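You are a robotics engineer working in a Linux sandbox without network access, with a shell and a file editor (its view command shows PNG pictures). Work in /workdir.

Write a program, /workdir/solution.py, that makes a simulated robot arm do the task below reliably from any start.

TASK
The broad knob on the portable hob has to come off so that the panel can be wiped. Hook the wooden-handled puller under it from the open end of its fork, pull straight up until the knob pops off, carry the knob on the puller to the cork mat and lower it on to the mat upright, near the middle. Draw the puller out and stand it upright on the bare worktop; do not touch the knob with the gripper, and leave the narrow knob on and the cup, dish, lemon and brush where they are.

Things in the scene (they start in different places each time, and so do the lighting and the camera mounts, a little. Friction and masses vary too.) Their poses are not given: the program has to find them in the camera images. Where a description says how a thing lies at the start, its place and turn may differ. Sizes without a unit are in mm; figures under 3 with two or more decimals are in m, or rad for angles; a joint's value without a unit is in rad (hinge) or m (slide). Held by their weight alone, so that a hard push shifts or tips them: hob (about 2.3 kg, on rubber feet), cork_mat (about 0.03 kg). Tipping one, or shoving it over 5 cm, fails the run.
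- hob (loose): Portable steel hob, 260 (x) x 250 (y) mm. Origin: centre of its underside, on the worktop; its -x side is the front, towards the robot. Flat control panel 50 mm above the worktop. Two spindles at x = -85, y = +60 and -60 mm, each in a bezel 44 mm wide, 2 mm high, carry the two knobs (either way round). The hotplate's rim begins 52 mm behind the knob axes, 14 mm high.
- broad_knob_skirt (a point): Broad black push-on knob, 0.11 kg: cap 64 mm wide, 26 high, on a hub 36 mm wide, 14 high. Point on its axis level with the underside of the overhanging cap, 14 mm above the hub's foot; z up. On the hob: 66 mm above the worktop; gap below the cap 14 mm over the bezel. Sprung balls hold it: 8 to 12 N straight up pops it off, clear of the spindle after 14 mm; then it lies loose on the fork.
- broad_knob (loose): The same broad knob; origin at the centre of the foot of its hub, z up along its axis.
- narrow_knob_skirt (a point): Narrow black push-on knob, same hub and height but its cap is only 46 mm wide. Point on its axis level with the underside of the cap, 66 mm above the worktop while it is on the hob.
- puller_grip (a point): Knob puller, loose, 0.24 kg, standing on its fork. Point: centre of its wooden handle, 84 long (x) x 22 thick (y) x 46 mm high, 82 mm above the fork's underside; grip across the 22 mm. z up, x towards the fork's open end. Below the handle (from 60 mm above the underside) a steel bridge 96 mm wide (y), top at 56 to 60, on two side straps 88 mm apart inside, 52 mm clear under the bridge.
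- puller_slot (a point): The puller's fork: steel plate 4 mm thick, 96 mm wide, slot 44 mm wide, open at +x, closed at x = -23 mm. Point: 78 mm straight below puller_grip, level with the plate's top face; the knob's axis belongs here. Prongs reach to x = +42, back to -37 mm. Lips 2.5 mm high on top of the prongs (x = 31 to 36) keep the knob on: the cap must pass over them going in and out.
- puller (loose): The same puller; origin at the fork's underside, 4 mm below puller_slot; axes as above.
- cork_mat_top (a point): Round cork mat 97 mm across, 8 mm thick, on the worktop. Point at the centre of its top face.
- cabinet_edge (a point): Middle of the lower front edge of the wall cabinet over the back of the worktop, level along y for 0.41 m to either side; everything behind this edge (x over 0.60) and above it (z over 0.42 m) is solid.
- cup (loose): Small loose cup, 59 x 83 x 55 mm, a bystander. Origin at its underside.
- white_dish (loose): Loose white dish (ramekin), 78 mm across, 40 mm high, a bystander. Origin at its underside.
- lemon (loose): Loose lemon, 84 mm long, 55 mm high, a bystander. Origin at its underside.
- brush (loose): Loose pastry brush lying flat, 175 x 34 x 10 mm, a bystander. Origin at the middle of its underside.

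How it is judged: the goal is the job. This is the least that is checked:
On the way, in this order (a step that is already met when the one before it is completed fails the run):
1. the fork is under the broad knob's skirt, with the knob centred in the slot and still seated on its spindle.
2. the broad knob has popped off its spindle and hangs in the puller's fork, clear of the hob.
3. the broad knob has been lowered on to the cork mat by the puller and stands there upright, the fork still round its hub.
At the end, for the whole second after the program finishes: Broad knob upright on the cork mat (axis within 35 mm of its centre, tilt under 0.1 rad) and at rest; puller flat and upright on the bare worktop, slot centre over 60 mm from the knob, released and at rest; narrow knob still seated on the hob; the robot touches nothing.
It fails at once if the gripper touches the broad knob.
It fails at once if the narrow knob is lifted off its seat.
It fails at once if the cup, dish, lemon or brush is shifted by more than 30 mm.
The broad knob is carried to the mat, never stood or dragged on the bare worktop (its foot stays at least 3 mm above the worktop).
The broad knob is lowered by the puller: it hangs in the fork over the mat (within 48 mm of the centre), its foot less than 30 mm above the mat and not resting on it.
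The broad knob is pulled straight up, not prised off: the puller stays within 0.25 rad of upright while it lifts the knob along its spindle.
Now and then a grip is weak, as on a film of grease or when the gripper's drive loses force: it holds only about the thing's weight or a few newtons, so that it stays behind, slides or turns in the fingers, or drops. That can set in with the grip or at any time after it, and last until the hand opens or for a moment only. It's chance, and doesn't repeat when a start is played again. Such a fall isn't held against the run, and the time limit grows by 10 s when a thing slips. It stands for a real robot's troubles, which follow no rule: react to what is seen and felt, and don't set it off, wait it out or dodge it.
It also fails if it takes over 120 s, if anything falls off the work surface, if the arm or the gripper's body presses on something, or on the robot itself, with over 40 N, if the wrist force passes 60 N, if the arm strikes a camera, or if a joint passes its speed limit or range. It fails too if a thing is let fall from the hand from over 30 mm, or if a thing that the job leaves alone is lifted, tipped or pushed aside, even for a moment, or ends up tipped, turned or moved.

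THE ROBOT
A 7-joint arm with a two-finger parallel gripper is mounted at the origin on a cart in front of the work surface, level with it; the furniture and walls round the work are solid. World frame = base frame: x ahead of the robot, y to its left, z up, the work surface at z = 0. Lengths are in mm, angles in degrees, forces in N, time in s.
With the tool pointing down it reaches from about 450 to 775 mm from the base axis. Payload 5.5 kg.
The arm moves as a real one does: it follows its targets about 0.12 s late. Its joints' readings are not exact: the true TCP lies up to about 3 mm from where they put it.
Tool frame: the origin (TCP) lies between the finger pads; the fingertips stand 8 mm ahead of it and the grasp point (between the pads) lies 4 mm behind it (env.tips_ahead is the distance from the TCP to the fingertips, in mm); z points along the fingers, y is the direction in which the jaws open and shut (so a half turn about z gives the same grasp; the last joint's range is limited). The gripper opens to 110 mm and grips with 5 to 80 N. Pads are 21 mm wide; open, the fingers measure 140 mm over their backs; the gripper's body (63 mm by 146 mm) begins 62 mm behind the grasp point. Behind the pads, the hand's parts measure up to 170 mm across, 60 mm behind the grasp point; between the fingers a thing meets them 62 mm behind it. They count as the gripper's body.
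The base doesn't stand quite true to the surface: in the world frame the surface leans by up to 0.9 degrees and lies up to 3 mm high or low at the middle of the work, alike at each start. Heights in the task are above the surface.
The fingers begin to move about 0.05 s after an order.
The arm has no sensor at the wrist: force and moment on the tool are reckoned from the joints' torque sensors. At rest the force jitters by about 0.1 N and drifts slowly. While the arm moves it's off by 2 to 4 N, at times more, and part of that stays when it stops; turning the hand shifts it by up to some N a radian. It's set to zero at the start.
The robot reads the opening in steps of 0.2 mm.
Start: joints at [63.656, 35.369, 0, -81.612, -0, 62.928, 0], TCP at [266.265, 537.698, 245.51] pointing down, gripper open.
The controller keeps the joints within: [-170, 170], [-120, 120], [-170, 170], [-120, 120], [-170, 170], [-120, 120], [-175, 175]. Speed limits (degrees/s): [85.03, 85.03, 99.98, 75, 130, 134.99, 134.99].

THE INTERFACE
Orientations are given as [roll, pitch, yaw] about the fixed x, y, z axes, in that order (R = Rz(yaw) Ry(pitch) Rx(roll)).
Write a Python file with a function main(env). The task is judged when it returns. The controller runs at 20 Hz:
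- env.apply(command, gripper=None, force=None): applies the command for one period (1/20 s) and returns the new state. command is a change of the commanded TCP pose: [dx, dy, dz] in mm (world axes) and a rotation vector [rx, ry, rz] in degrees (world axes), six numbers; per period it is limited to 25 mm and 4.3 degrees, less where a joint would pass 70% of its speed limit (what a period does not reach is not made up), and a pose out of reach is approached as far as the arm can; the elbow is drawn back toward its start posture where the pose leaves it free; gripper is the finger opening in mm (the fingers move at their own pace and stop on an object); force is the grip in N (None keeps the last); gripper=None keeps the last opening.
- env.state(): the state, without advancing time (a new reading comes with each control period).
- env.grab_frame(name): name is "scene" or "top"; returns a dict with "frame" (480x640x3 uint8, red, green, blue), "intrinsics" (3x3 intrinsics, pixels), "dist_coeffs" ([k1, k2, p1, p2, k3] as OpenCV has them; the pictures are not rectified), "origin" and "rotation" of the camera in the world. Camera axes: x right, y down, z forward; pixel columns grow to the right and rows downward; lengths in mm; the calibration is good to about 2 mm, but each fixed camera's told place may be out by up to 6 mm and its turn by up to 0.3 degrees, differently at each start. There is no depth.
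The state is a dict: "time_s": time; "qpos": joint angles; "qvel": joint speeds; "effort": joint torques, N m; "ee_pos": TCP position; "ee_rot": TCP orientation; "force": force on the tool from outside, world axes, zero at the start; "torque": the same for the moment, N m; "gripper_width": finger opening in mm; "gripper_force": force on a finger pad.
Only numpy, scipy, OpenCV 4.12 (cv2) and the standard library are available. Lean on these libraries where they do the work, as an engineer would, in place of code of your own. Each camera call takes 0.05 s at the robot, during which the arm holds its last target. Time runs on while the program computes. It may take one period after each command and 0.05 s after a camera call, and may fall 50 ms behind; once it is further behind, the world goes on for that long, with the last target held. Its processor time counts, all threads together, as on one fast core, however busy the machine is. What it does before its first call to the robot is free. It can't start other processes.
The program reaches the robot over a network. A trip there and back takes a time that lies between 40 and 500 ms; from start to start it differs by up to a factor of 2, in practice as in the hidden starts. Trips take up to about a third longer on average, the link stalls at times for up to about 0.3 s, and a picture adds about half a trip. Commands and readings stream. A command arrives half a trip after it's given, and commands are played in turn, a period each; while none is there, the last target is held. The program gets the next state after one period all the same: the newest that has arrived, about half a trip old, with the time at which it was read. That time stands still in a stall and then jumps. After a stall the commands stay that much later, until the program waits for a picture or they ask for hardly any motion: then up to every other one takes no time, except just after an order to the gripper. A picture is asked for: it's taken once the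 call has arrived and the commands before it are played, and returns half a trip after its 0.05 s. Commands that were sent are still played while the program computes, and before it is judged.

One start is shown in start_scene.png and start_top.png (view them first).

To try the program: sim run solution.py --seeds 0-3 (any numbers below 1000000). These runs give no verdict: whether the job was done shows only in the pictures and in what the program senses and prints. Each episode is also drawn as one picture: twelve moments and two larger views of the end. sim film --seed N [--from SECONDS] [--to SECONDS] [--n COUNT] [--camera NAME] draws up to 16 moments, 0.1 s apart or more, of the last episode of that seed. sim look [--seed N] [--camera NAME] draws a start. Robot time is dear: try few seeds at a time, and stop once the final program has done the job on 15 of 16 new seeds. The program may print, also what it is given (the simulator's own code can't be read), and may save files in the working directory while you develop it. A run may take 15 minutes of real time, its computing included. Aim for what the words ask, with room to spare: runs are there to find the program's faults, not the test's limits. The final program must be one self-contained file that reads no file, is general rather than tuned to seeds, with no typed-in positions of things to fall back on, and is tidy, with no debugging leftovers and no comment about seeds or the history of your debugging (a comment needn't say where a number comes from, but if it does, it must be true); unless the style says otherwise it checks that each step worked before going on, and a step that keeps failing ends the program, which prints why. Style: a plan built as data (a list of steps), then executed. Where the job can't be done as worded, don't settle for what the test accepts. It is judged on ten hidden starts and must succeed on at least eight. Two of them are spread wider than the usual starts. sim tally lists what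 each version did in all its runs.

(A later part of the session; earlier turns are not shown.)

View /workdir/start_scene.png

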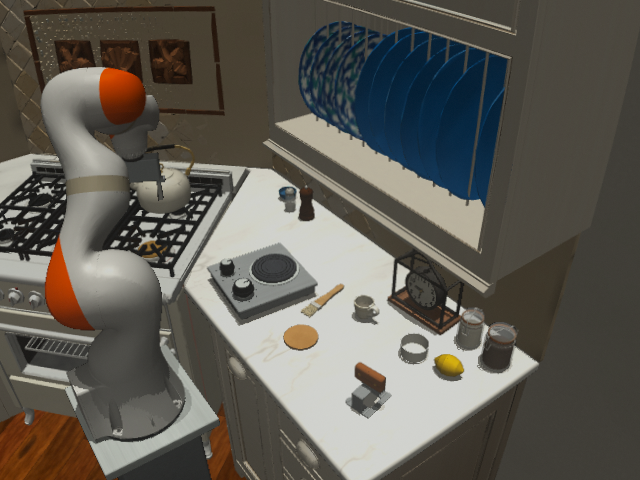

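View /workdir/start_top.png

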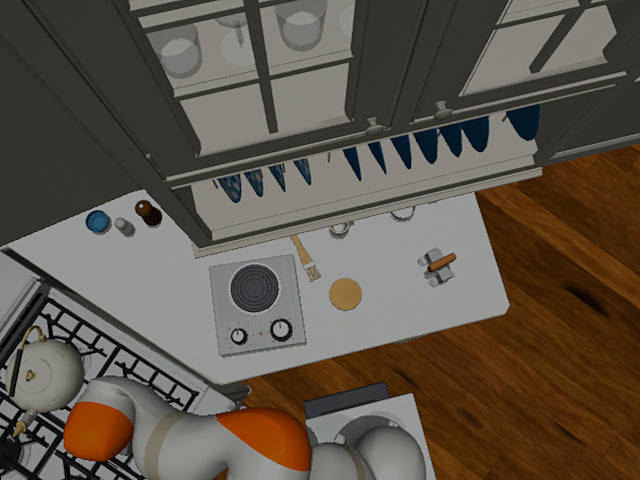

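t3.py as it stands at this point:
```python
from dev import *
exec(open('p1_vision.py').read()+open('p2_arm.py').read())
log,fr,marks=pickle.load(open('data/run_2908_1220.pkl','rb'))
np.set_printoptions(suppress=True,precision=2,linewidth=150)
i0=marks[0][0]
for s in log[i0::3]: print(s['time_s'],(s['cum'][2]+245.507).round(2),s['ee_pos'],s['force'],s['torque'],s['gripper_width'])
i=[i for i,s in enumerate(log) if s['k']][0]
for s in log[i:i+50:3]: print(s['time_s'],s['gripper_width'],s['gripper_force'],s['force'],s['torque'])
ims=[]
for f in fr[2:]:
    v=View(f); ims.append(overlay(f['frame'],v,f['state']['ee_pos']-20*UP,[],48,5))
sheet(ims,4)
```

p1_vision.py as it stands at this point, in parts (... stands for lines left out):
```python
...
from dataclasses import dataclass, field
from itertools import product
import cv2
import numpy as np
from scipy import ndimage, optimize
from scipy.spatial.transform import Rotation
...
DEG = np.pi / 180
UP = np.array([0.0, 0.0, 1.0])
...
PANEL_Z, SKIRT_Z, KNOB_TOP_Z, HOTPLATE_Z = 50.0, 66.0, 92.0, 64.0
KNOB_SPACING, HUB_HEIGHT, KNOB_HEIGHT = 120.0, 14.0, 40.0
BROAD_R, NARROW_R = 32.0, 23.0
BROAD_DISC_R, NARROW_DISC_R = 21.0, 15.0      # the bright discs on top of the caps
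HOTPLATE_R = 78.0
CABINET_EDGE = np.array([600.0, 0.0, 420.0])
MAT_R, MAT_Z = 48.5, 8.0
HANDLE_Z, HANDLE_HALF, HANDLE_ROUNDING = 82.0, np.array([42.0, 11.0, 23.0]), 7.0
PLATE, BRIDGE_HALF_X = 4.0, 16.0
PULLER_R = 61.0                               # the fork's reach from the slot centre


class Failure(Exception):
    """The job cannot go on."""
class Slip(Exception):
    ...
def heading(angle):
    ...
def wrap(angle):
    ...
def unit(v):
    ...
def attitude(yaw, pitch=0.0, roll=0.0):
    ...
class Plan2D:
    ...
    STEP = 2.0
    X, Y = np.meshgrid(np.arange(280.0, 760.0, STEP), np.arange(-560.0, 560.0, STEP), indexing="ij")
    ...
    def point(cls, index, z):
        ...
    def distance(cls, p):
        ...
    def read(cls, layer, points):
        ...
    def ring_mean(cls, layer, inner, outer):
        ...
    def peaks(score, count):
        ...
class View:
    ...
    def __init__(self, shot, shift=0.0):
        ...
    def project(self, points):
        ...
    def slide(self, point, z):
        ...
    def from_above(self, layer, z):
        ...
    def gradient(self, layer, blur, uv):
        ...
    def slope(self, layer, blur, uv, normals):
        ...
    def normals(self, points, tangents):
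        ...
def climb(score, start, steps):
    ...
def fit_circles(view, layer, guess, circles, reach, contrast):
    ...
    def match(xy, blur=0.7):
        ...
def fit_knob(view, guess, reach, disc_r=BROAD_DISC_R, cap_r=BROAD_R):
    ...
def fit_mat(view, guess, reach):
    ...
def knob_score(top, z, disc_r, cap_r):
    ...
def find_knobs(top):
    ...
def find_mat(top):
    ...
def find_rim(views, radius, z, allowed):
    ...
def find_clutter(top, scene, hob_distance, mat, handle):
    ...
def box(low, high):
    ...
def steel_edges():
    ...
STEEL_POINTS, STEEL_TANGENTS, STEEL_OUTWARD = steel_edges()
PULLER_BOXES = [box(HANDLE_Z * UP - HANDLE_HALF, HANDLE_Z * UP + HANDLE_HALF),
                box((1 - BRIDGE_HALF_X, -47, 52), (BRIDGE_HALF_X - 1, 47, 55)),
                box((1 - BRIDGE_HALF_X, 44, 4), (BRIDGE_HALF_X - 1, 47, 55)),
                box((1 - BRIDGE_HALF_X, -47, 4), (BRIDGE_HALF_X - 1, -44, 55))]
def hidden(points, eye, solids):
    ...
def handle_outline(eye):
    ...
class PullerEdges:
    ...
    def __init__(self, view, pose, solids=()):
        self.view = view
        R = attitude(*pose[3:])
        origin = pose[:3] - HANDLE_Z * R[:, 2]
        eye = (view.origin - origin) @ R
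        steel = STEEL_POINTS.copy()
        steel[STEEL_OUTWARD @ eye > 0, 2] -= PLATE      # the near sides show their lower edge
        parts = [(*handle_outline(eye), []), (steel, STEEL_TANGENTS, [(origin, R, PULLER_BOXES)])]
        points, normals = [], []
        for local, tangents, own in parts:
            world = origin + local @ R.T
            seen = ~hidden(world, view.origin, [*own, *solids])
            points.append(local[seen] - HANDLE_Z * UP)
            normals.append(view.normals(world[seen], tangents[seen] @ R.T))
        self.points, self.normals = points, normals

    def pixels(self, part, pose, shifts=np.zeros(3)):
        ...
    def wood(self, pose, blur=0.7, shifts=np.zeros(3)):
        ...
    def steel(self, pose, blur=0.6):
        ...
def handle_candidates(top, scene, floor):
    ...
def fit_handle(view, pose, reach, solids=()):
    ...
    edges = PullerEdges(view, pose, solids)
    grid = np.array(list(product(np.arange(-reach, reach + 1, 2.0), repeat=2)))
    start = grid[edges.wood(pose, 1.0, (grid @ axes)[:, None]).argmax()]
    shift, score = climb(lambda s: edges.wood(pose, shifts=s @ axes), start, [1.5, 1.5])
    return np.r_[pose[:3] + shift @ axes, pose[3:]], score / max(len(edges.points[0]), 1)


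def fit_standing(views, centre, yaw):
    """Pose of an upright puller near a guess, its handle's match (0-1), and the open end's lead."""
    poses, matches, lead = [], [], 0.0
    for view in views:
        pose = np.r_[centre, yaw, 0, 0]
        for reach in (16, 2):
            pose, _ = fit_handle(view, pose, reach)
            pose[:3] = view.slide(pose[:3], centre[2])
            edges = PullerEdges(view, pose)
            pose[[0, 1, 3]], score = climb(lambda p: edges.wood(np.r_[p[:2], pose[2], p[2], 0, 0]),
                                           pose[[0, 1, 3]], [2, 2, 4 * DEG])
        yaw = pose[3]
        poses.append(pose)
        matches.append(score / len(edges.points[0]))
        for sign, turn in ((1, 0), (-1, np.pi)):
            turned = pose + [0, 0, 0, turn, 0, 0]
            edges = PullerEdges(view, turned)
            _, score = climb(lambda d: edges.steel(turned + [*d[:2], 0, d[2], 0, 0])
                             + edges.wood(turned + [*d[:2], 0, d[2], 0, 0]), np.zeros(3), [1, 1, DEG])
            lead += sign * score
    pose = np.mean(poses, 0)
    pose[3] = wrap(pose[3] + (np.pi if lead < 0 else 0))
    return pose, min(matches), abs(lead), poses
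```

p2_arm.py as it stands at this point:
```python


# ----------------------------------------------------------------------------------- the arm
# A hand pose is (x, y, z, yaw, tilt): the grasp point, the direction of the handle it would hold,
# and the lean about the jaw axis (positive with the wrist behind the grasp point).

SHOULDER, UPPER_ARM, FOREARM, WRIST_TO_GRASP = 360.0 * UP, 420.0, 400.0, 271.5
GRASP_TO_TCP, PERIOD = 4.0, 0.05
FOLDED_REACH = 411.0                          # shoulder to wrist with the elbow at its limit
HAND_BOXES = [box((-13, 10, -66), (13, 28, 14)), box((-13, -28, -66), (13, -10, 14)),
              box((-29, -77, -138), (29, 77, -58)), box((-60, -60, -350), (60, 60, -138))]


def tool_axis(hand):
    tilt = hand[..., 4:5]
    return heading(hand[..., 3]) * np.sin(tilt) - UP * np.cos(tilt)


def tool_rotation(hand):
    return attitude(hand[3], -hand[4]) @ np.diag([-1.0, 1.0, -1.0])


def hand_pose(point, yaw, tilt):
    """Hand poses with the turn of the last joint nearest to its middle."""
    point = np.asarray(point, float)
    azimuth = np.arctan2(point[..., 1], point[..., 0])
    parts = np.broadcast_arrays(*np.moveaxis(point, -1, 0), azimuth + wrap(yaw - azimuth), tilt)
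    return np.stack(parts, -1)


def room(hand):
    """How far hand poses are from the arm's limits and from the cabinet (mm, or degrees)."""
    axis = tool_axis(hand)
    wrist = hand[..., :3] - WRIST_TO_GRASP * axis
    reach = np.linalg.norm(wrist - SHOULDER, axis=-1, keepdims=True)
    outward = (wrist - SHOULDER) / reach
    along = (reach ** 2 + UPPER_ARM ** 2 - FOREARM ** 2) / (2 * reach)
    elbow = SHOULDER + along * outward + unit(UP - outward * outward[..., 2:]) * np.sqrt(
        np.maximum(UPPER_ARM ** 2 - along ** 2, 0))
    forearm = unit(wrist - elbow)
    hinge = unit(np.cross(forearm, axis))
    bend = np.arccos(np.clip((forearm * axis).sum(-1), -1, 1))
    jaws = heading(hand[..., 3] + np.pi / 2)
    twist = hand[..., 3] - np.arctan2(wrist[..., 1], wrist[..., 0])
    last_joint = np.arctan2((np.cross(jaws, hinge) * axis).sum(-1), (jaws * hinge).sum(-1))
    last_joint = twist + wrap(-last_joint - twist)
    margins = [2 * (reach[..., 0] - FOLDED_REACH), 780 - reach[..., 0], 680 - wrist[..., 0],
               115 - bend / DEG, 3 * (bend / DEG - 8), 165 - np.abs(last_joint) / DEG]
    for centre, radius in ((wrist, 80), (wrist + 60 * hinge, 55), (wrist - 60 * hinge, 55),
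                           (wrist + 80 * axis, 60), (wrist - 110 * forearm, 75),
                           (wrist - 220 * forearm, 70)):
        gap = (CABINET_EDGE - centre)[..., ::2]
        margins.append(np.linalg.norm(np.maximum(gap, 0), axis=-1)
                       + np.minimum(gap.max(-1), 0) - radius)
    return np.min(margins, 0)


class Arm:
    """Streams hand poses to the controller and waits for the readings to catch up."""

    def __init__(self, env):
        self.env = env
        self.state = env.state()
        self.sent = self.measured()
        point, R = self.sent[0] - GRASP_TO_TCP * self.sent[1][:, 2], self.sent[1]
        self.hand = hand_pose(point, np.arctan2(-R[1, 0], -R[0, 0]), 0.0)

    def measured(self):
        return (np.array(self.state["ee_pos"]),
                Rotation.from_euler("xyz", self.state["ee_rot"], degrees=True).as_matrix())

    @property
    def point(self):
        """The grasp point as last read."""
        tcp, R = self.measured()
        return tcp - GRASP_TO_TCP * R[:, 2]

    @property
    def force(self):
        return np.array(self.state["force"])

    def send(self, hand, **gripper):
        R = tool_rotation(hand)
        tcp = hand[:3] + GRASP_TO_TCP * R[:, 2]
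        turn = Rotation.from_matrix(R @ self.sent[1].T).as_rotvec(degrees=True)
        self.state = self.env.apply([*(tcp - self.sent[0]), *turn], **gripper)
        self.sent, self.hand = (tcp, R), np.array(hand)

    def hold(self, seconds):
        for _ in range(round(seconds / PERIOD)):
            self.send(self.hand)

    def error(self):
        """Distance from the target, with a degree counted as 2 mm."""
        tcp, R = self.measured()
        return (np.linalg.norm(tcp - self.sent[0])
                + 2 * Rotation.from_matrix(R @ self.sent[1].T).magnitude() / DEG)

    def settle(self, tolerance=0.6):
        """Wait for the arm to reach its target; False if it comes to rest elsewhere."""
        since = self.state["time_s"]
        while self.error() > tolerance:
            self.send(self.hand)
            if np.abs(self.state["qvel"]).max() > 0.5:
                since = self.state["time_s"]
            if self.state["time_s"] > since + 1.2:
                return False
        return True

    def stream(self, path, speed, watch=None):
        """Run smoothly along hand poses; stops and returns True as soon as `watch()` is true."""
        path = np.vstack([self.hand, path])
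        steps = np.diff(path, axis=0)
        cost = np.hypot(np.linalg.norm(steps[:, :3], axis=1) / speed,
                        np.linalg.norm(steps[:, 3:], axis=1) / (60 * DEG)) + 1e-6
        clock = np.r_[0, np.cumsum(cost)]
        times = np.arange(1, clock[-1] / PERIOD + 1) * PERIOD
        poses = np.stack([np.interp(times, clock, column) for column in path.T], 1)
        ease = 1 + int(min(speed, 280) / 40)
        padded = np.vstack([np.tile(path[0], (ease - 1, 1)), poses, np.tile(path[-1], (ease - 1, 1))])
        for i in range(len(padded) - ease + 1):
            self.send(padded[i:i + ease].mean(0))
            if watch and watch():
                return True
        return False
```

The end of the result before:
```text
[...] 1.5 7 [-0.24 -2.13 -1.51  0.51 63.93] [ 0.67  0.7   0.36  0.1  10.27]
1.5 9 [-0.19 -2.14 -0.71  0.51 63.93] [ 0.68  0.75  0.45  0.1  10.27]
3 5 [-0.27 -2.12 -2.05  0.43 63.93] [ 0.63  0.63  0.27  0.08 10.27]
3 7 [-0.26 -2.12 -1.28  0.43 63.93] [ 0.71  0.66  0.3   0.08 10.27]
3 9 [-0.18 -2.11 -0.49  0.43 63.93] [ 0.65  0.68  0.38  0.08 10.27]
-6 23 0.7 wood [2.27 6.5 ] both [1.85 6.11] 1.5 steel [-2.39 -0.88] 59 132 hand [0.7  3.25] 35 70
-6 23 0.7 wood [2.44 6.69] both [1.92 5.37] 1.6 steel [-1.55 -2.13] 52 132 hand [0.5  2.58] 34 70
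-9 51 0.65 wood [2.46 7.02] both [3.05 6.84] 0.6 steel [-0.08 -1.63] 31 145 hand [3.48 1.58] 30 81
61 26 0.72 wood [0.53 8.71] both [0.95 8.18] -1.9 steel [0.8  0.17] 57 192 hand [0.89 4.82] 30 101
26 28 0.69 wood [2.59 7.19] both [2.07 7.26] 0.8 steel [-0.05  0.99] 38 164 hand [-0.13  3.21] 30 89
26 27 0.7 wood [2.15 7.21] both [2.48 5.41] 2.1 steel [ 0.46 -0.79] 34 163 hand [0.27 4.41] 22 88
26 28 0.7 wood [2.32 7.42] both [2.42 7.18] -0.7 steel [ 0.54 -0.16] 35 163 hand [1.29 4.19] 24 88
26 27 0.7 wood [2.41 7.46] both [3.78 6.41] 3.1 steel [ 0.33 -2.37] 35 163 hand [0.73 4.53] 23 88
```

```bash
cd /workdir; cat > t5.py <<'E'
exec(open('t2.py').read().split("for mode")[0])
res=[];ims=[];rs=[]
for d,v,p in S:
    e=PullerEdges(v,p); sight=unit(p[:3]-v.origin); ac=unit(np.cross(sight,UP)); ax=np.array([ac,np.cross(ac,sight)])
    s,q2=climb(lambda d:e.steel(p+np.r_[d@ax,0,0,0]),np.zeros(2),[1,1]); p=p+np.r_[s@ax,0,0,0]
    mmpp=np.linalg.norm(p[:3]-v.origin)/594
    ts=np.arange(-6,6,.1); M=np.array([v.slope('warm',.7,e.pixels(0,p)-t*e.normals[0]/mmpp,e.normals[0]) for t in ts])
    res+=list(zip(np.degrees(np.arctan2(e.normals[0][:,1],e.normals[0][:,0])),ts[M.argmax(0)]))
    ims.append(overlay(d['scene']['frame'],v,p[:3]-40*UP,[e.pixels(0,p),e.pixels(1,p)],30,14))
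res=np.array(res)
for a in range(-180,180,30): m=(res[:,0]>a)&(res[:,0]<a+30); print(a,m.sum(),np.median(res[m,1]).round(2))
sheet([ims[i] for i in(2,3,4,6)],2)
E
python3 t5.py
```

View /workdir/pics/a.png

```text
-180 126 -1.2
-150 77 -2.4
-120 66 -3.0
-90 88 -2.95
-60 60 -3.1
-30 28 -2.45
0 126 -0.9
30 78 0.2
60 65 1.0
90 88 1.6
120 60 0.6
150 28 -0.15
```

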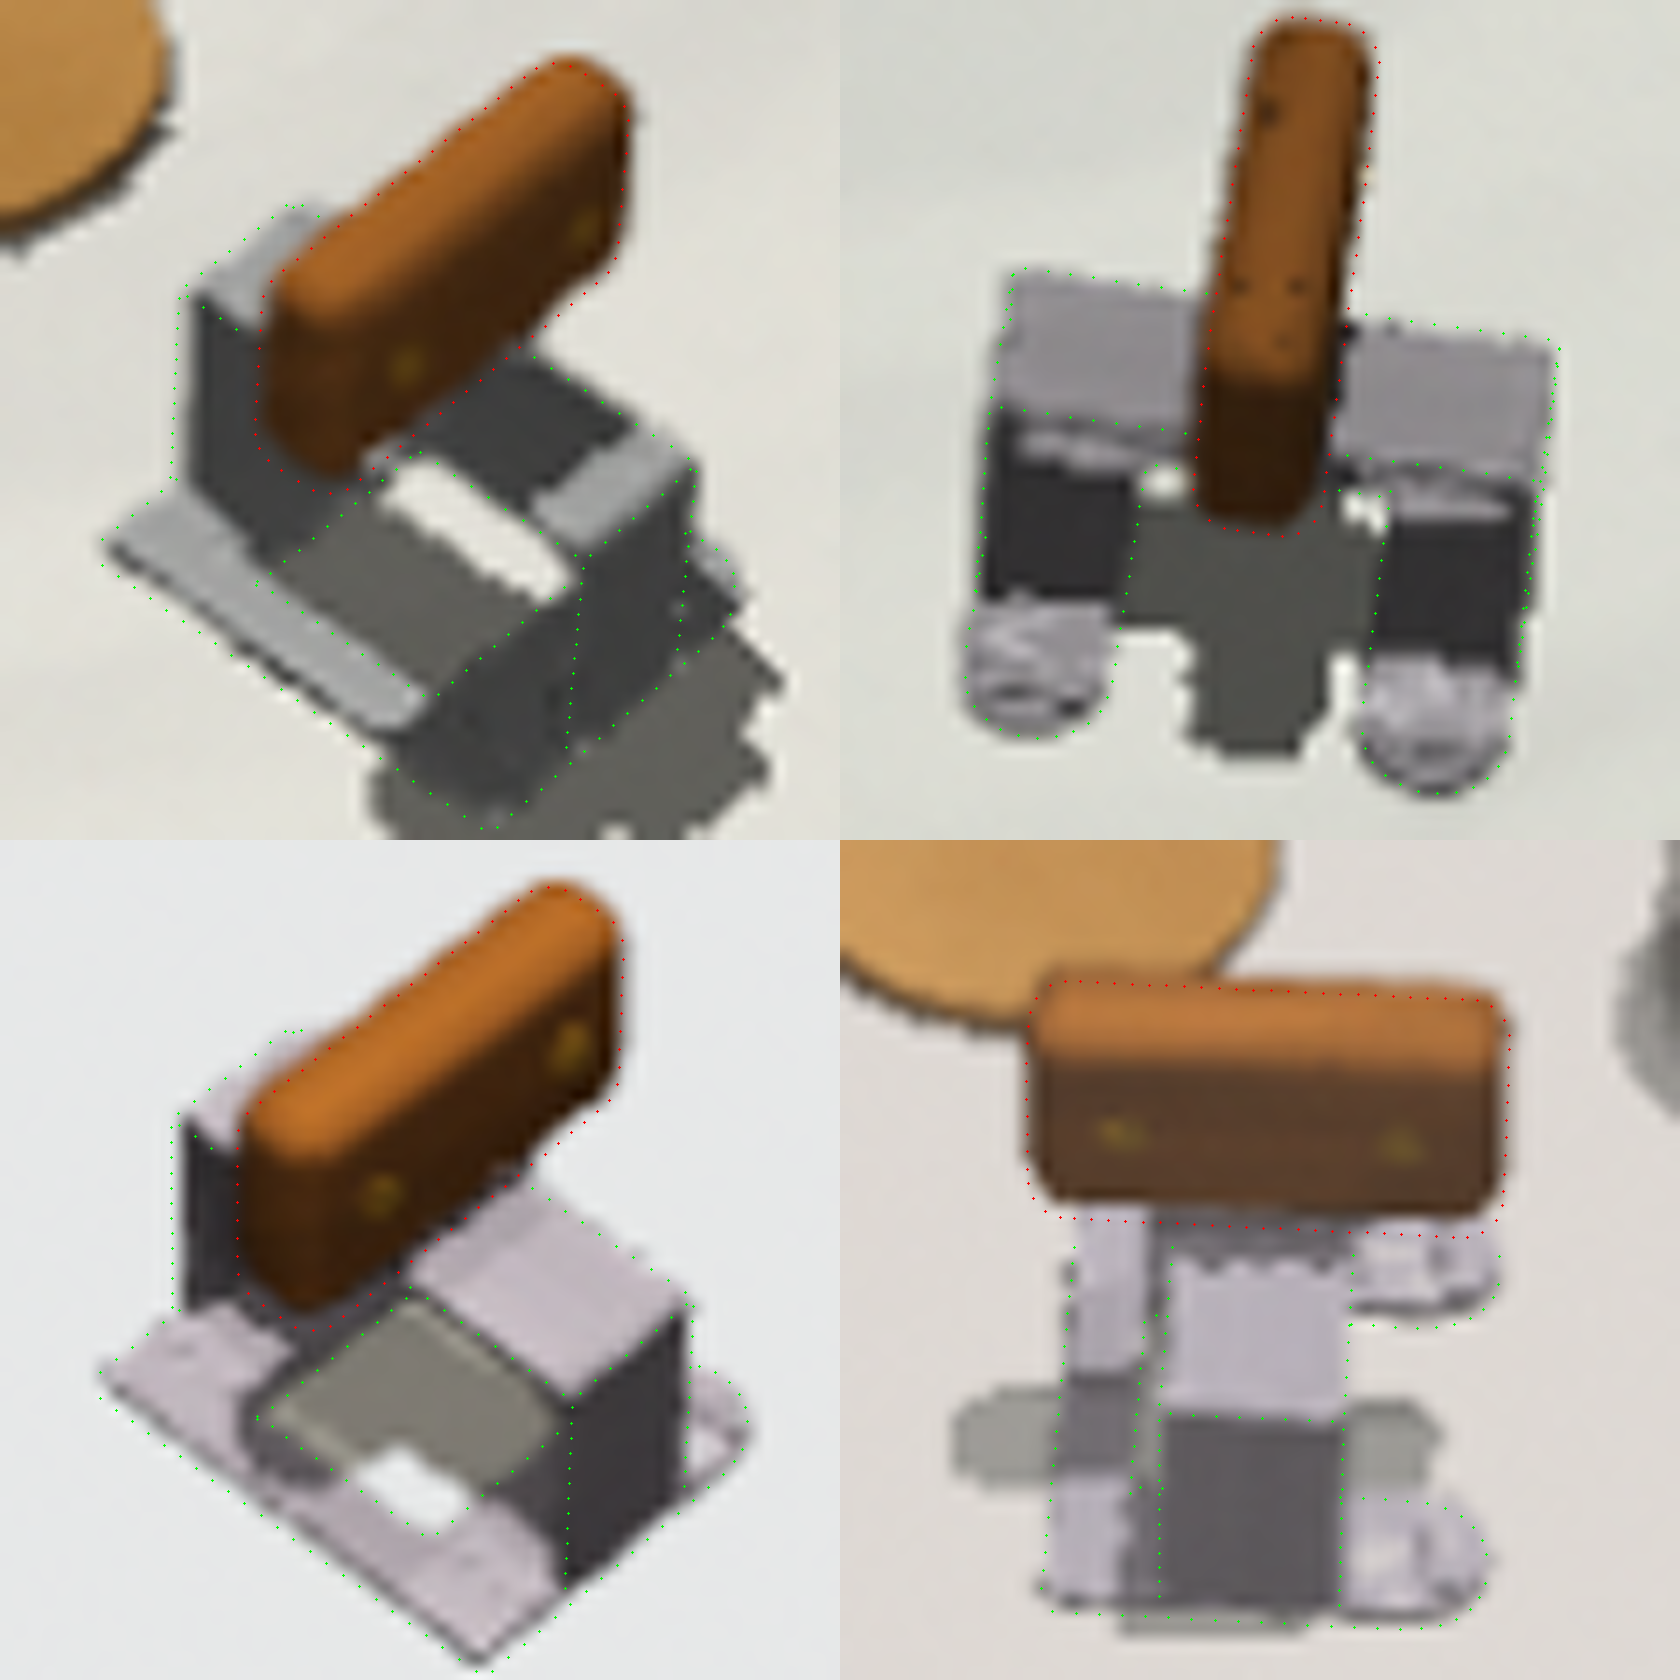

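```bash
cd /workdir; python3 - <<'E'
s=open('p1_vision.py').read()
s=s.replace("82.0, np.array([42.0, 11.0, 23.0]), 7.0","83.5, np.array([41.5, 11.0, 23.0]), 8.0").replace("4.0, 16.0","4.0, 15.0").replace("-= PLATE      #","-= PLATE - 1  #")
a=s.index("def fit_standing")
s=s[:a]+'''def fit_standing(views, centre, yaw):
    """An upright puller near a guess: its pose in each view, and its handle's match (0-1)."""
    poses, matches, lead = [], [], 0.0
    for view in views:
        pose = np.r_[centre, yaw, 0, 0]
        for reach in (16, 2):
            pose, _ = fit_handle(view, pose, reach)
            pose[:3] = view.slide(pose[:3], centre[2])
            edges = PullerEdges(view, pose)
            pose[[0, 1, 3]], score = climb(lambda p: edges.wood(np.r_[p[:2], pose[2], p[2], 0, 0]),
                                           pose[[0, 1, 3]], [2, 2, 4 * DEG])
        yaw = pose[3]
        poses.append(pose)
        matches.append(score / len(edges.points[0]))
    return np.array(poses), min(matches)


def open_end_lead(view, pose):
    """By how much the steel fits better this way round than turned by half a turn."""
    scores = []
    for turn in (0, np.pi):
        edges = PullerEdges(view, pose + [0, 0, 0, turn, 0, 0])

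        def match(d):
            moved = pose + [d[0], d[1], 0, turn + d[2], 0, 0]
            return edges.steel(moved) + edges.wood(moved)

        scores.append(climb(match, np.zeros(3), [1, 1, DEG])[1])
    return scores[0] - scores[1]


def find_puller(top, scene, floors):
    """Pose of the puller in each view, standing on one of `floors`; None if it is not seen so."""
    fits = [fit_standing((top, scene), *guess)
            for floor in floors for guess in handle_candidates(top, scene, floor)]
    miss = [np.linalg.norm(poses[0, :2] - poses[1, :2]) for poses, _ in fits]
    best = np.argmax([match - 0.005 * m for (_, match), m in zip(fits, miss)])
    poses, match = fits[best]
    if match < 0.22 or miss[best] > 20:
        return None
    if open_end_lead(top, poses[0]) + open_end_lead(scene, poses[1]) < 0:
        poses[:, 3] += np.pi
    return poses
'''
open('p1_vision.py','w').write(s)
s=open('p2_arm.py').read()
s+='''
    def feel(self, distance, lead, threshold=4.0):
        """Go down until something is touched; returns the height of that, or None.

        The target never leads the reading by more than `lead`, which bounds the force.
        """
        hand, bottom, free = self.hand.copy(), self.hand[2] - distance, [self.force[2]]
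        deadline = self.state["time_s"] + 2 + distance / lead
        while self.point[2] > bottom + 0.3 and self.state["time_s"] < deadline:
            if self.force[2] > np.median(free[-30:]) + threshold:
                return self.point[2]
            free.append(self.force[2])
            hand[2] = min(hand[2], max(hand[2] - 0.25, self.point[2] - lead, bottom))
            self.send(hand)
            if self.state["gripper_width"] < EMPTY_WIDTH:
                break
        return None

    def jaws(self, width, force):
        """Move the fingers and wait until they have arrived or press on something."""
        self.send(self.hand, gripper=width, force=force)
        deadline = self.state["time_s"] + 2.0
        while self.state["time_s"] < deadline and abs(self.state["gripper_width"] - width) > 3:
            if width < self.state["gripper_width"] and self.state["gripper_force"] > 0.7 * force:
                break
            self.send(self.hand)
'''
s=s.replace("FOLDED_REACH =","OPEN_WIDTH, EMPTY_WIDTH, FIRM, LIGHT = 70.0, 12.0, 70.0, 8.0\nFOLDED_REACH =")
open('p2_arm.py','w').write(s)
E
cat > p3_plan.py <<'E'


# ---------------------------------------------------------------------------------- planning

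STAND_OFF = 75.0            # slot centre to knob axis, before the fork goes in
DRAW_OUT = 110.0            # slot centre to mat centre, where the puller is stood
CLEARANCE = 14.0            # over anything that is passed
OVER_HANDLE = 55.0          # from the grip up to where the fingertips clear the handle
FORK_IN_GAP = 3.75          # the fork's underside over the hub's foot, half-way up the gap
KNOB_HANG = HUB_HEIGHT - PLATE
FORK_OUTLINE = STEEL_POINTS[STEEL_POINTS[:, 2] == PLATE][::2]
TILTS = np.arange(-45, 46, 5) * DEG
AMPLE, SCANT = 25.0, 6.0    # room beyond which more is no better, and the least to work with


@dataclass
class Grip:
    turn: float             # hand yaw minus puller yaw: none or half a turn
    tilt: float

    def hand(self, handle, yaw):
        return hand_pose(handle, yaw + self.turn, self.tilt)


GRIPS = [Grip(turn, tilt) for turn in (0.0, np.pi) for tilt in TILTS]


@dataclass
class World:
    """What the cameras showed. The knob and mat points are centres of their top faces."""
    knob: np.ndarray
    narrow: np.ndarray
    mat: np.ndarray
    eye: np.ndarray                       # the scene camera
    clutter: np.ndarray = None
    seated: bool = True                   # the broad knob is on its spindle
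    spindle: np.ndarray = field(init=False)

    def __post_init__(self):
        self.spindle = self.knob.copy()
        across = unit(self.narrow - self.knob) * [1, 1, 0]
        back = np.cross(across, UP) * np.sign(across[1])
        middle = (self.knob + self.narrow) / 2
        self.hotplate = middle + (52 + HOTPLATE_R) * back
        cells = np.stack([Plan2D.X, Plan2D.Y], -1) - (middle + 85 * back)[:2]
        outside = np.abs(cells @ np.array([back, across]).T[:2]) - [130, 125]
        self.hob = np.linalg.norm(np.maximum(outside, 0), axis=-1) + np.minimum(outside.max(-1), 0)

    @property
    def knob_foot(self):
        return self.knob[2] - KNOB_HEIGHT

    def bare(self, points):
        """Distance to the nearest of the hob, the bystanders and the worktop's edge."""
        return Plan2D.read(np.minimum(self.hob, self.clutter), points)

    def skyline(self, points, extra):
        """Height that the fork or fingers must pass over. `extra`: more (centre, radius, height)."""
        things = [(Plan2D.read(self.hob, points), SKIRT_Z), (Plan2D.read(self.clutter, points), 55)]
        for centre, radius, height in [(self.narrow, NARROW_R, KNOB_TOP_Z), (self.mat, MAT_R, MAT_Z),
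                                       *extra]:
            things.append((np.linalg.norm((points - centre)[..., :2], axis=-1) - radius, height))
        return np.maximum(np.max([h - np.maximum(d - PULLER_R - 15, 0) for d, h in things], 0), 0)


def at_height(point, z):
    return np.asarray(point) * [1, 1, 0] + z * UP


def fork_outline(centres, yaws):
    """World points on the fork's outline, for slot centres (..., 3) and yaws (...)."""
    x, y = FORK_OUTLINE[:, :1], FORK_OUTLINE[:, 1:2]
    return (centres[..., None, :] + x * heading(yaws)[..., None, :]
            + y * heading(yaws + np.pi / 2)[..., None, :])


def handle_in_sight(world, grip, handles, yaws):
    """Room-like score for how much of the held handle's outline the scene camera would see."""
    counts = []
    for handle, yaw in zip(handles, yaws):
        R = attitude(yaw)
        hand = (handle, tool_rotation(grip.hand(handle, yaw)), HAND_BOXES)
        counts.append((~hidden(handle + HANDLE_LOWER_RIM @ R.T, world.eye, [hand])).sum())
    return 6.0 * np.array(counts)


HANDLE_LOWER_RIM = np.array([(x, 0, -23) for x in range(-42, 43, 7)]
                            + [(x, 0, z) for x in (-42, 42) for z in range(-16, 20, 7)], float)


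def standing_room(grip, handle, yaw):
    """Room for taking or leaving a standing puller."""
    return np.minimum(room(grip.hand(handle, yaw)), room(grip.hand(handle + OVER_HANDLE * UP, yaw)))


def hooking_room(world, yaws):
    """Room for the fork on its way under the knob; the prongs must also land on the panel."""
    centres = world.knob - np.linspace(0, STAND_OFF, 4)[:, None, None] * heading(yaws)
    outline = fork_outline(centres, yaws)
    if not world.seated:
        return 1.5 * world.bare(outline).min((0, 2))

    def gap(centre, radius):
        return np.linalg.norm((outline - centre)[..., :2], axis=-1).min((0, 2)) - radius

    return np.min([2.5 * gap(world.hotplate, HOTPLATE_R), gap(world.narrow, NARROW_R),
                   -1.4 * Plan2D.read(world.hob, outline[-1]).min(-1)], 0)


def parking_room(world, yaws):
    centres = world.mat - np.linspace(0, DRAW_OUT, 5)[:, None, None] * heading(yaws)
    return world.bare(fork_outline(centres, yaws)).min((0, 2)) - 3


def best_heading(world, grip, target, yaws, free, stations):
    """The yaw with most room at the stations (distance behind `target`, handle height)."""
    yaws, free = yaws[free > 0], free[free > 0]
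    if not len(yaws):
        return 0.0, -np.inf
    places = [at_height(target - back * heading(yaws), z) for back, z in stations]
    rooms = np.min([free, *(room(grip.hand(p, yaws)) for p in places)], 0)
    likely = np.argsort(-rooms)[:8]
    sight = handle_in_sight(world, grip, places[0][likely], yaws[likely])
    rooms = np.minimum(rooms[likely], sight)
    best = np.argmax(np.minimum(rooms, AMPLE) + 0.05 * rooms + 2 * np.cos(yaws[likely]))
    return yaws[likely][best], rooms[best]


def job_options(world, hooked):
    """For each grip: the yaw at the knob, the yaw at the mat, and the room they leave."""
    yaws = np.arange(-180, 180, 7.5) * DEG
    at_knob, at_mat = hooking_room(world, yaws), parking_room(world, yaws)
    low = world.knob_foot + HANDLE_Z
    knob_stations = [(STAND_OFF, low), (STAND_OFF, world.knob[2] + CLEARANCE + HANDLE_Z),
                     (0, low), (0, low + 45)]
    mat_stations = [(0, HANDLE_Z + 45), (0, HANDLE_Z + 8), (DRAW_OUT, HANDLE_Z),
                    (DRAW_OUT, HANDLE_Z + OVER_HANDLE)]
    options = []
    for grip in GRIPS:
        knob_yaw, knob_room = (None, np.inf) if hooked else best_heading(
            world, grip, world.knob, yaws, at_knob, knob_stations)
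        mat_yaw, mat_room = best_heading(world, grip, world.mat, yaws, at_mat, mat_stations)
        options.append((knob_yaw, mat_yaw, min(knob_room, mat_room)))
    return options


def merit(rooms):
    """Rates one room per grip (last axis), preferring an upright hand."""
    return np.minimum(rooms, AMPLE) + 0.05 * np.minimum(rooms, 2 * AMPLE) - np.array(
        [6 * grip.tilt ** 2 for grip in GRIPS])


def staging_place(world, handle, pick_rooms, job_rooms):
    """A bare place and yaw where one grip can stand the puller and another take it for the job."""
    spots = at_height(np.stack([Plan2D.X, Plan2D.Y, Plan2D.X], -1)[::12, ::12].reshape(-1, 3), HANDLE_Z)
    free = np.minimum(world.bare(spots), np.linalg.norm((spots - world.mat)[:, :2], axis=1) - MAT_R)
    spots = spots[free > PULLER_R + 15]
    spots = spots[np.argsort(np.linalg.norm(spots - handle, axis=1))[:60]]
    spots, yaws = np.repeat(spots, 12, 0), np.tile(np.arange(12) * 30 * DEG, len(spots))
    there = np.stack([standing_room(grip, spots, yaws) for grip in GRIPS], -1)
    first, second = merit(np.minimum(there, pick_rooms)), merit(np.minimum(there, job_rooms))
    score = np.minimum(first.max(1), second.max(1))
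    best = np.argmax(score + 0.1 * second.max(1) - 0.02 * np.linalg.norm(spots - handle, axis=1))
    return spots[best], yaws[best], GRIPS[first[best].argmax()], score[best]


def route(world, start, goal, hang, extra, slope):
    """A path of hand poses that passes over things and keeps the arm within its limits.

    `hang` is how far the hand or its load reaches below the grasp point. Of a family of curves
    the one with enough room that is shortest and lowest is taken.
    """
    s = np.linspace(0, 1, 25)[:, None]
    bulges = np.array(list(product((0, -100, -60, -30, 30, 60, 100, 150), (0, -35, 35),
                                   (0, -1, -0.5, 0.5, 1), (0, -0.5, 0.5))))
    bow, wave = np.sin(np.pi * s[:, 0]), np.sin(2 * np.pi * s[:, 0])
    paths = np.tile(start + s * (goal - start), (len(bulges), 1, 1))
    paths[..., 0] += bulges[:, :1] * bow + bulges[:, 1:2] * wave
    paths[..., 3] += bulges[:, 2:3] * bow + bulges[:, 3:] * wave
    steps = np.diff(paths, axis=1)
    strides = np.linalg.norm(steps[..., :2], axis=-1)
    gone = np.pad(np.cumsum(strides, 1), ((0, 0), (1, 0)))
    paths[..., 2] = np.max([world.skyline(paths[..., :3], extra) + CLEARANCE + hang,
                            start[2] - slope * gone, goal[2] - slope * (gone[:, -1:] - gone)], 0)
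    rooms = room(paths)
    seconds = np.hypot(strides / 250, steps[..., 3] / (60 * DEG)).sum(1)
    best = np.argmax(np.minimum(rooms, AMPLE).min(1) + np.minimum(rooms, AMPLE).mean(1)
                     - 3 * seconds - 0.15 * paths[..., 2].mean(1))
    if rooms[best].min() < min(0, room(start) - 2):
        raise Failure("no path keeps the arm clear of the cabinet and within its reach")
    return paths[best]
E
cat > t6.py <<'E'
exec(''.join(open(f).read() for f in('p1_vision.py','p2_arm.py','p3_plan.py')))
import time
np.set_printoptions(suppress=True,precision=2,linewidth=150)
rng=np.random.default_rng(0); res=[]
for it in range(120):
    hy=rng.uniform(-.35,.35); mid=np.array([rng.uniform(415,590),rng.uniform(190,335),92]); sd=rng.choice([-1,1])
    k=mid+60*sd*heading(hy+np.pi/2); n=2*mid-k
    mat=np.array([rng.uniform(390,555),rng.uniform(-220,-20),8])
    w=World(k,n,mat,np.array([-150,-1050,1160.]))
    taken=(Plan2D.X<300)|(Plan2D.X>640)|(Plan2D.Y<-500)|((Plan2D.X>540)&(abs(Plan2D.Y-10)<17)&(Plan2D.distance(mat)>65))
    w.clutter=ndimage.distance_transform_edt(~taken)*2
    while 1:
        h=np.array([rng.uniform(380,555),rng.uniform(-400,-210),HANDLE_Z]); 
        if np.linalg.norm((h-mat)[:2])>130: break
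    py=rng.uniform(-np.pi,np.pi)
    t=time.time()
    opt=job_options(w,False); jr=np.array([o[2] for o in opt]); pr=np.array([standing_room(g,h,py) for g in GRIPS])
    i=merit(np.minimum(jr,pr)).argmax(); g=GRIPS[i]; r=min(jr[i],pr[i]); t1=time.time()-t
    note=''
    if r<10:
        sp,sy,g1,sc=staging_place(w,h,pr,jr); note=f'stage {sp} {sy/DEG:.0f} {g1.tilt/DEG:.0f} {sc:.0f}'
        h2,py2=sp,sy; pr2=np.array([standing_room(g,sp,sy) for g in GRIPS]); i=merit(np.minimum(jr,pr2)).argmax(); g=GRIPS[i]
    else: h2,py2=h,py
    ky,my,_=opt[i]; rr=[]
    t=time.time()
    for a,b,hang,ex,sl in [(np.array([266,538,250,63.66*DEG,0]),g.hand(h2+55*UP,py2),20,[(h2,45,106),(k,32,92)],.3),(g.hand(h2+25*UP,py2),g.hand(at_height(k-75*heading(ky),92+14+83.5),ky),83.5,[(k,32,92)],.8),(g.hand(at_height(k,52+83.5+35),ky),g.hand(at_height(mat,83.5+40),my),93.5,[],.8)]:
        try: rr.append(room(route(w,a,b,hang,ex,sl)).min())
        except Failure: rr.append(-99)
    res.append([r,jr[i],*rr])
    if r<10 or min(rr)<8: print(k[:2].round(),sd,round(hy/DEG),mat[:2].round(),h[:2].round(),round(py/DEG),'|',round(g.turn),round(g.tilt/DEG),round(ky/DEG),round(my/DEG),'r',round(r),round(jr.max()),np.round(rr),note)
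print(t1,time.time()-t,np.percentile(res,[2,10,30,50],axis=0))
E
python3 t6.py
```

```text
[576. 133.] -1 17 [ 531. -213.] [ 508. -367.] 131 | 3 -45 -30 -75 r -14 25 [32. 13. 43.] stage [ 496.  -368.    83.5] 60 5 7
[469. 191.] -1 2 [411. -86.] [ 493. -283.] -42 | 3 -15 98 90 r 3 42 [38. 30. 42.] stage [ 448.  -320.    83.5] 240 5 26
[607. 233.] -1 20 [497. -82.] [ 448. -374.] 80 | 3 -45 -30 90 r 6 6 [ 38.  15. -99.] stage [ 448.  -368.    83.5] 0 -40 3
[579. 257.] 1 -10 [ 415. -130.] [ 519. -356.] -161 | 3 -35 -38 -98 r -31 33 [29. 13. 41.] stage [ 472.  -344.    83.5] 90 15 24
[549. 266.] -1 9 [510. -35.] [ 549. -397.] 131 | 3 -40 -30 52 r -12 13 [18. 14.  5.] stage [ 496.  -392.    83.5] 90 20 10
[602. 155.] -1 19 [550. -42.] [ 524. -309.] -96 | 0 20 0 38 r 5 5 [27. 38. 10.] stage [ 496.  -320.    83.5] 270 -45 5
[560. 249.] 1 -19 [ 515. -117.] [ 543. -387.] 123 | 3 -30 -45 45 r -4 33 [ 29.  21. -99.] stage [ 472.  -392.    83.5] 90 20 25
[463. 195.] -1 -18 [551. -65.] [ 434. -349.] 131 | 3 -35 90 68 r 9 12 [34. 45.  8.] stage [ 424.  -344.    83.5] 30 -20 11
[576. 384.] 1 7 [ 532. -171.] [ 405. -273.] 77 | 3 -30 -38 38 r 28 28 [ 35.  30. -99.] 
[570. 215.] -1 -16 [517. -24.] [ 483. -339.] -112 | 0 15 15 45 r 6 13 [34. 35. 18.] stage [ 472.  -344.    83.5] 0 0 13
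[496. 258.] 1 -13 [ 404. -141.] [ 533. -310.] 149 | 3 -5 -60 90 r 10 32 [35. 42. 27.] stage [ 472.  -320.    83.5] 90 15 26
[569. 320.] 1 -12 [ 553. -183.] [ 540. -388.] 121 | 3 -30 -38 45 r -20 29 [ 29.  21. -99.] stage [ 472.  -392.    83.5] 90 20 25
[495. 366.] 1 13 [ 555. -150.] [ 410. -326.] 91 | 3 -30 -30 45 r 27 33 [ 31.  42. -99.] 
[481. 394.] 1 3 [ 415. -102.] [ 502. -374.] -67 | 3 -15 -45 90 r -1 34 [38. 36. 43.] stage [ 448.  -392.    83.5] 240 10 26
[570. 274.] 1 -9 [548. -77.] [ 552. -291.] 174 | 3 -35 -38 68 r -37 19 [ 30.  16. -99.] stage [ 472.  -296.    83.5] 90 20 17
[407. 201.] -1 -10 [550. -40.] [ 548. -285.] 5 | 3 -25 98 60 r 5 10 [ 12.  14. -99.] stage [ 544.  -296.    83.5] 60 -45 10
[543. 168.] -1 13 [ 544. -132.] [ 515. -305.] -114 | 0 -45 135 105 r 10 32 [ 38. -99.  26.] 
[568. 191.] -1 -9 [491. -87.] [ 496. -384.] 29 | 3 -30 -45 52 r 21 22 [35. 11.  1.] 
[497. 162.] -1 1 [ 409. -171.] [ 521. -314.] 136 | 0 -30 120 -82 r 8 42 [52. 10. 33.] stage [ 520.  -320.    83.5] 210 15 25
[578. 377.] 1 -13 [ 392. -161.] [ 463. -375.] -48 | 3 -30 -38 90 r -23 34 [43. 19. 27.] stage [ 472.  -368.    83.5] 30 5 25
[440. 143.] -1 -1 [512. -48.] [ 536. -303.] -125 | 0 -45 105 68 r 13 25 [ 38.  14. -99.] 
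[506. 372.] 1 -11 [435. -69.] [ 456. -213.] -26 | 3 -15 -45 82 r 4 34 [34. 42. 43.] stage [ 448.  -224.    83.5] 60 0 26
[482. 368.] 1 14 [548. -77.] [ 540. -221.] 109 | 3 -35 -22 68 r 8 19 [ 21.  36. -99.] stage [ 496.  -224.    83.5] 270 -45 18
[558. 317.] 1 -4 [483. -24.] [ 453. -212.] -30 | 3 -25 -45 -68 r 0 13 [28. 39. 22.] stage [ 448.  -224.    83.5] 60 0 13
[565. 288.] 1 -13 [483. -91.] [ 415. -393.] 175 | 3 -30 -45 60 r 6 34 [33. 28.  2.] stage [ 424.  -392.    83.5] 60 0 25
[508. 178.] -1 10 [511. -51.] [ 436. -371.] 177 | 0 -45 120 68 r 13 27 [ 30.  13. -99.] 
[423. 385.] 1 -6 [ 435. -145.] [ 545. -333.] -25 | 0 0 -22 -90 r -9 39 [30. 46. 45.] stage [ 472.  -344.    83.5] 0 15 26
[577. 184.] -1 -8 [404. -88.] [ 505. -329.] -104 | 3 -35 -45 98 r 5 22 [25. 38. 29.] stage [ 496.  -296.    83.5] 270 -45 21
[563. 194.] -1 -4 [ 485. -135.] [ 493. -360.] -133 | 0 -45 135 -68 r 12 20 [ 28. -99.   7.] 
[590. 306.] 1 -15 [525. -41.] [ 420. -394.] -115 | 3 -35 -38 52 r 18 18 [ 43.  46. -99.] 
[507. 157.] -1 5 [536. -44.] [ 476. -266.] -18 | 0 10 45 60 r 11 15 [34. 46.  7.] 
[517. 300.] 1 17 [527. -49.] [ 399. -345.] 104 | 3 -25 -45 60 r 19 19 [38. 29.  6.] 
[535. 196.] -1 4 [ 408. -161.] [ 469. -306.] -92 | 0 -40 135 -82 r 28 33 [32.  7. 25.] 
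[492. 267.] -1 15 [543. -60.] [ 449. -237.] -15 | 3 -35 82 68 r 9 17 [42. 48. 15.] stage [ 448.  -248.    83.5] 30 0 15
[549. 250.] -1 -15 [ 533. -116.] [ 510. -349.] -102 | 0 15 7 30 r 8 33 [26. 57. 34.] stage [ 472.  -344.    83.5] 270 -35 24
[535. 153.] -1 14 [450. -48.] [ 462. -336.] -57 | 0 -40 135 82 r 9 40 [45. 11. 42.] stage [ 472.  -344.    83.5] 240 0 24
[481. 386.] 1 13 [ 515. -163.] [ 514. -397.] -133 | 0 -45 -82 105 r 12 33 [29. 27.  7.] 
0.34333157539367676 0.043500661849975586 [[-21.74  10.12  11.74   7.83 -99.  ]
 [  4.86  12.4   21.59  13.22   1.88]
 [ 13.03  20.2   28.23  24.96  23.88]
 [ 21.58  26.99  32.51  30.2   30.15]]
```

```bash
cd /workdir; python3 - <<'E'
s=open('p3_plan.py').read()
a=s.index("def route(")
s=s[:a]+'''def route(world, start, goal, hang, extra=(), slope=0.8):
    """A path of hand poses that passes over things, and the least room along it.

    `hang` is how far the hand or its load reaches below the grasp point. The wrist swings round
    the base; of a family of such curves the shortest and lowest with enough room is taken.
    """
    ends = np.array([start, goal])
    wrists = ends[:, :3] - WRIST_TO_GRASP * tool_axis(ends)
    ends[:, 0], ends[:, 1] = np.hypot(*wrists.T[:2]), np.arctan2(*wrists.T[1::-1])
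    s = np.linspace(0, 1, 25)
    bow, wave = np.sin(np.pi * s), np.sin(2 * np.pi * s)
    bulges = np.array(list(product((0, -100, -70, -45, -20, 20, 50), (0, -25, 25),
                                   (0, -1, -0.5, 0.5, 1), (0, -0.4, 0.4))))
    paths = np.tile(ends[0] + s[:, None] * (ends[1] - ends[0]), (len(bulges), 1, 1))
    radius = paths[..., 0] + bulges[:, :1] * bow + bulges[:, 1:2] * wave
    paths[..., 3] += bulges[:, 2:3] * bow + bulges[:, 3:] * wave
    paths[..., :3] = radius[..., None] * heading(paths[..., 1]) + WRIST_TO_GRASP * tool_axis(paths)
    steps = np.diff(paths, axis=1)
    strides = np.linalg.norm(steps[..., :2], axis=-1)
    gone = np.pad(np.cumsum(strides, 1), ((0, 0), (1, 0)))
    paths[..., 2] = np.max([world.skyline(paths[..., :3], extra) + CLEARANCE + hang,
                            start[2] - slope * gone, goal[2] - slope * (gone[:, -1:] - gone)], 0)
    rooms = np.minimum(room(paths), AMPLE)
    seconds = np.hypot(strides / 250, steps[..., 3] / (60 * DEG)).sum(1)
    best = np.argmax(rooms.min(1) + rooms.mean(1) - 3 * seconds - 0.15 * paths[..., 2].mean(1))
    return paths[best], rooms[best].min()


@dataclass
class Choice:
    grip: Grip
    knob_yaw: float
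    mat_yaw: float
    room: float


def choose_grip(world, options, handle, yaw, hooked):
    """The best grip on the standing puller for the rest of the job, its journeys included."""
    rooms = np.minimum([option[2] for option in options],
                       [standing_room(grip, handle, yaw) for grip in GRIPS])
    checked = set()
    while (best := int(merit(rooms).argmax())) not in checked and len(checked) < 8:
        checked.add(best)
        grip, (knob_yaw, mat_yaw, _) = GRIPS[best], options[best]
        hand = grip.hand(handle + LIFT * UP, yaw)
        if not hooked:
            _, spare = route(world, hand, grip.hand(over_knob(world, knob_yaw), knob_yaw), HANDLE_Z,
                             [(world.knob, BROAD_R, world.knob[2])])
            rooms[best] = min(rooms[best], spare + (spare >= AMPLE) * AMPLE)
            hand = grip.hand(at_height(world.knob, world.knob_foot + HANDLE_Z + PULL), knob_yaw)
        _, spare = route(world, hand, grip.hand(over_mat(world), mat_yaw), HANDLE_Z + KNOB_HANG)
        rooms[best] = min(rooms[best], spare + (spare >= AMPLE) * AMPLE)
    best = max(checked, key=lambda i: merit(rooms)[i])
    return Choice(GRIPS[best], *options[best][:2], rooms[best])
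'''
s=s.replace("    rooms = np.minimum(room(paths), AMPLE)\n","    rooms = room(paths)\n    enough = np.minimum(rooms, AMPLE)\n").replace("rooms.min(1) + rooms.mean(1)","enough.min(1) + enough.mean(1)").replace("spare + (spare >= AMPLE) * AMPLE","spare")
s=s.replace("def fork_outline(",'''def over_knob(world, yaw):
    """Where the handle waits before the fork is let down in front of the knob."""
    return at_height(world.knob - STAND_OFF * heading(yaw), world.knob[2] + CLEARANCE + HANDLE_Z)


def over_mat(world):
    return world.mat + (CLEARANCE + 6 + KNOB_HANG + HANDLE_Z) * UP


def fork_outline(''')
s=s.replace("KNOB_HANG = ","LIFT, PULL = 25.0, 34.0     # how far the puller is lifted when taken, and when pulling\nKNOB_HANG = ")
s=s.replace('''def best_heading(world, grip, target, yaws, free, stations):
    """The yaw with most room at the stations (distance behind `target`, handle height)."""''','''def best_heading(world, grip, target, yaws, free, stations, hand_yaw):
    """The yaw with most room at the stations (distance behind `target`, handle height), and that
    room. Little turning away from `hand_yaw` is preferred."""''')
s=s.replace('''    likely = np.argsort(-rooms)[:8]
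''','''    turning = 6 * np.abs(grip.hand(places[0], yaws)[:, 3] - hand_yaw)
    likely = np.argsort(turning - ample(rooms))[:8]
''')
s=s.replace("np.minimum(rooms, AMPLE) + 0.05 * rooms + 2 * np.cos(yaws[likely]))","ample(rooms) - turning[likely])")
s=s.replace("def best_heading",'''def ample(rooms):
    return np.minimum(rooms, AMPLE) + 0.1 * np.minimum(rooms, 2 * AMPLE)


def best_heading''')
s=s.replace('''np.minimum(rooms, AMPLE) + 0.05 * np.minimum(rooms, 2 * AMPLE) - np.array(
        [6 * grip.tilt ** 2 for grip in GRIPS])''','''ample(rooms) - np.array([15 * grip.tilt ** 2 for grip in GRIPS])''')
a=s.index("def job_options"); b=s.index("def merit")
s=s[:a]+'''def job_options(world, handle, yaw, hooked):
    """For each grip: the yaw at the knob, the yaw at the mat, and the room they leave."""
    yaws = np.arange(-180, 180, 7.5) * DEG
    at_knob, at_mat = hooking_room(world, yaws), parking_room(world, yaws)
    low = world.knob_foot + HANDLE_Z
    knob_stations = [(STAND_OFF, low), (STAND_OFF, over_knob(world, 0)[2]), (0, low), (0, low + PULL)]
    mat_stations = [(0, over_mat(world)[2]), (0, MAT_Z + HANDLE_Z), (DRAW_OUT, HANDLE_Z),
                    (DRAW_OUT, HANDLE_Z + OVER_HANDLE)]
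    options = []
    for grip in GRIPS:
        knob_yaw, knob_room, hand_yaw = None, np.inf, grip.hand(handle, yaw)[3]
        if not hooked:
            knob_yaw, knob_room = best_heading(world, grip, world.knob, yaws, at_knob, knob_stations,
                                               grip.hand(world.mat, 0.0)[3])
            hand_yaw = grip.hand(world.knob, knob_yaw)[3]
        mat_yaw, mat_room = best_heading(world, grip, world.mat, yaws, at_mat, mat_stations, hand_yaw)
        options.append((knob_yaw, mat_yaw, min(knob_room, mat_room)))
    return options


'''+s[b:]
s=s.replace("grip.hand(world.mat, 0.0)[3])","grip.hand(world.knob, 0.0)[3])")
open('p3_plan.py','w').write(s)
s=open('t6.py').read()
a=s.index("    t=time.time()")
s=s[:a]+'''    t=time.time()
    opt=job_options(w,h,py,False); c=choose_grip(w,opt,h,py,False); t1=time.time()-t; r=c.room; note=''
    jr=np.array([o[2] for o in opt]); pr=np.array([standing_room(g,h,py) for g in GRIPS])
    if r<10:
        sp,sy,g1,sc=staging_place(w,h,pr,jr); note=f'stage {sp} {sy/DEG:.0f} {g1.tilt/DEG:.0f} {sc:.0f}'
        c=choose_grip(w,opt,sp,sy,False)
    res.append([r,c.room,abs(c.grip.tilt/DEG),t1])
    if c.room<14: print(k[:2].round(),sd,round(hy/DEG),mat[:2].round(),h[:2].round(),round(py/DEG),'|',round(c.grip.turn),round(c.grip.tilt/DEG),round(c.knob_yaw/DEG),round(c.mat_yaw/DEG),'r',round(r),round(jr.max()),round(c.room),note)
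print(np.percentile(res,[2,10,30,50,90],axis=0))
'''
open('t6.py','w').write(s)
E
python3 t6.py
```

```text
[576. 133.] -1 17 [ 531. -213.] [ 508. -367.] 131 | 3 -40 60 82 r -14 25 11 stage [ 496.  -368.    83.5] 60 5 5
[607. 233.] -1 20 [497. -82.] [ 448. -374.] 80 | 3 -45 -30 -68 r 6 6 6 stage [ 448.  -368.    83.5] 0 -40 -2
[549. 266.] -1 9 [510. -35.] [ 549. -397.] 131 | 0 -40 142 120 r -12 12 7 stage [ 496.  -392.    83.5] 90 20 2
[602. 155.] -1 19 [550. -42.] [ 524. -309.] -96 | 0 20 0 38 r -9 5 5 stage [ 496.  -320.    83.5] 270 -45 4
[589. 170.] -1 12 [463. -34.] [ 387. -261.] 41 | 3 -40 -38 -75 r 7 20 7 stage [ 376.  -272.    83.5] 30 0 13
[434. 344.] 1 -5 [435. -79.] [ 545. -376.] 131 | 3 15 -68 105 r 12 32 12 
[463. 195.] -1 -18 [551. -65.] [ 434. -349.] 131 | 3 -25 -52 60 r 5 12 9 stage [ 424.  -344.    83.5] 30 -20 9
[570. 215.] -1 -16 [517. -24.] [ 483. -339.] -112 | 0 15 7 45 r 1 13 13 stage [ 472.  -344.    83.5] 0 0 13
[456. 214.] -1 7 [489. -28.] [ 393. -305.] 88 | 3 15 135 120 r 13 16 13 
[569. 320.] 1 -12 [ 553. -183.] [ 540. -388.] 121 | 3 -40 -30 -68 r -20 29 12 stage [ 472.  -392.    83.5] 90 20 24
[568. 155.] -1 -12 [ 526. -142.] [ 411. -258.] -149 | 3 -45 -30 -68 r 13 25 13 
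[570. 274.] 1 -9 [548. -77.] [ 552. -291.] 174 | 3 -30 -45 60 r -50 19 12 stage [ 472.  -296.    83.5] 90 20 15
[537. 377.] 1 14 [ 494. -149.] [ 472. -357.] 100 | 3 -35 -30 -75 r 13 32 13 
[407. 201.] -1 -10 [550. -40.] [ 548. -285.] 5 | 3 -30 -45 60 r 1 10 10 stage [ 544.  -296.    83.5] 60 -45 9
[543. 168.] -1 13 [ 544. -132.] [ 515. -305.] -114 | 0 -45 135 105 r 10 32 10 
[589. 243.] -1 -1 [ 527. -168.] [ 407. -362.] -24 | 0 20 15 30 r 13 22 13 
[537. 230.] -1 7 [409. -86.] [ 381. -365.] -28 | 0 -35 135 75 r 10 25 10 
[549. 277.] 1 4 [ 442. -145.] [ 466. -310.] 116 | 3 -45 -15 -90 r 12 34 12 
[482. 368.] 1 14 [548. -77.] [ 540. -221.] 109 | 3 -25 -38 60 r 8 19 14 stage [ 496.  -224.    83.5] 270 -45 16
[558. 317.] 1 -4 [483. -24.] [ 453. -212.] -30 | 3 -25 -45 -68 r 0 13 13 stage [ 448.  -224.    83.5] 60 0 12
[483. 251.] -1 17 [541. -65.] [ 414. -344.] 34 | 3 -30 90 68 r 13 18 13 
[526. 276.] 1 3 [467. -22.] [ 383. -330.] -60 | 0 5 0 60 r 12 19 12 
[563. 194.] -1 -4 [ 485. -135.] [ 493. -360.] -133 | 0 -45 135 105 r 12 20 12 
[507. 157.] -1 5 [536. -44.] [ 476. -266.] -18 | 0 15 60 52 r 10 15 10 
[548. 359.] 1 12 [394. -88.] [ 452. -230.] 130 | 3 -45 -15 -98 r 13 33 13 
[437. 348.] 1 -9 [522. -92.] [ 440. -294.] -172 | 3 -15 -45 68 r 12 32 12 
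[477. 371.] 1 13 [ 545. -198.] [ 515. -396.] -95 | 3 -45 0 -68 r 12 35 12 
[481. 386.] 1 13 [ 515. -163.] [ 514. -397.] -133 | 0 -45 -82 -75 r 12 29 12 
[557. 178.] -1 -10 [ 470. -199.] [ 479. -382.] -129 | 0 -45 128 98 r 11 26 11 
[[-31.12   6.9    0.     0.29]
 [  0.86  11.6    5.     0.31]
 [ 12.05  17.53  13.5    0.36]
 [ 20.74  22.84  25.     0.37]
 [ 27.61  28.37  45.     0.42]]
```

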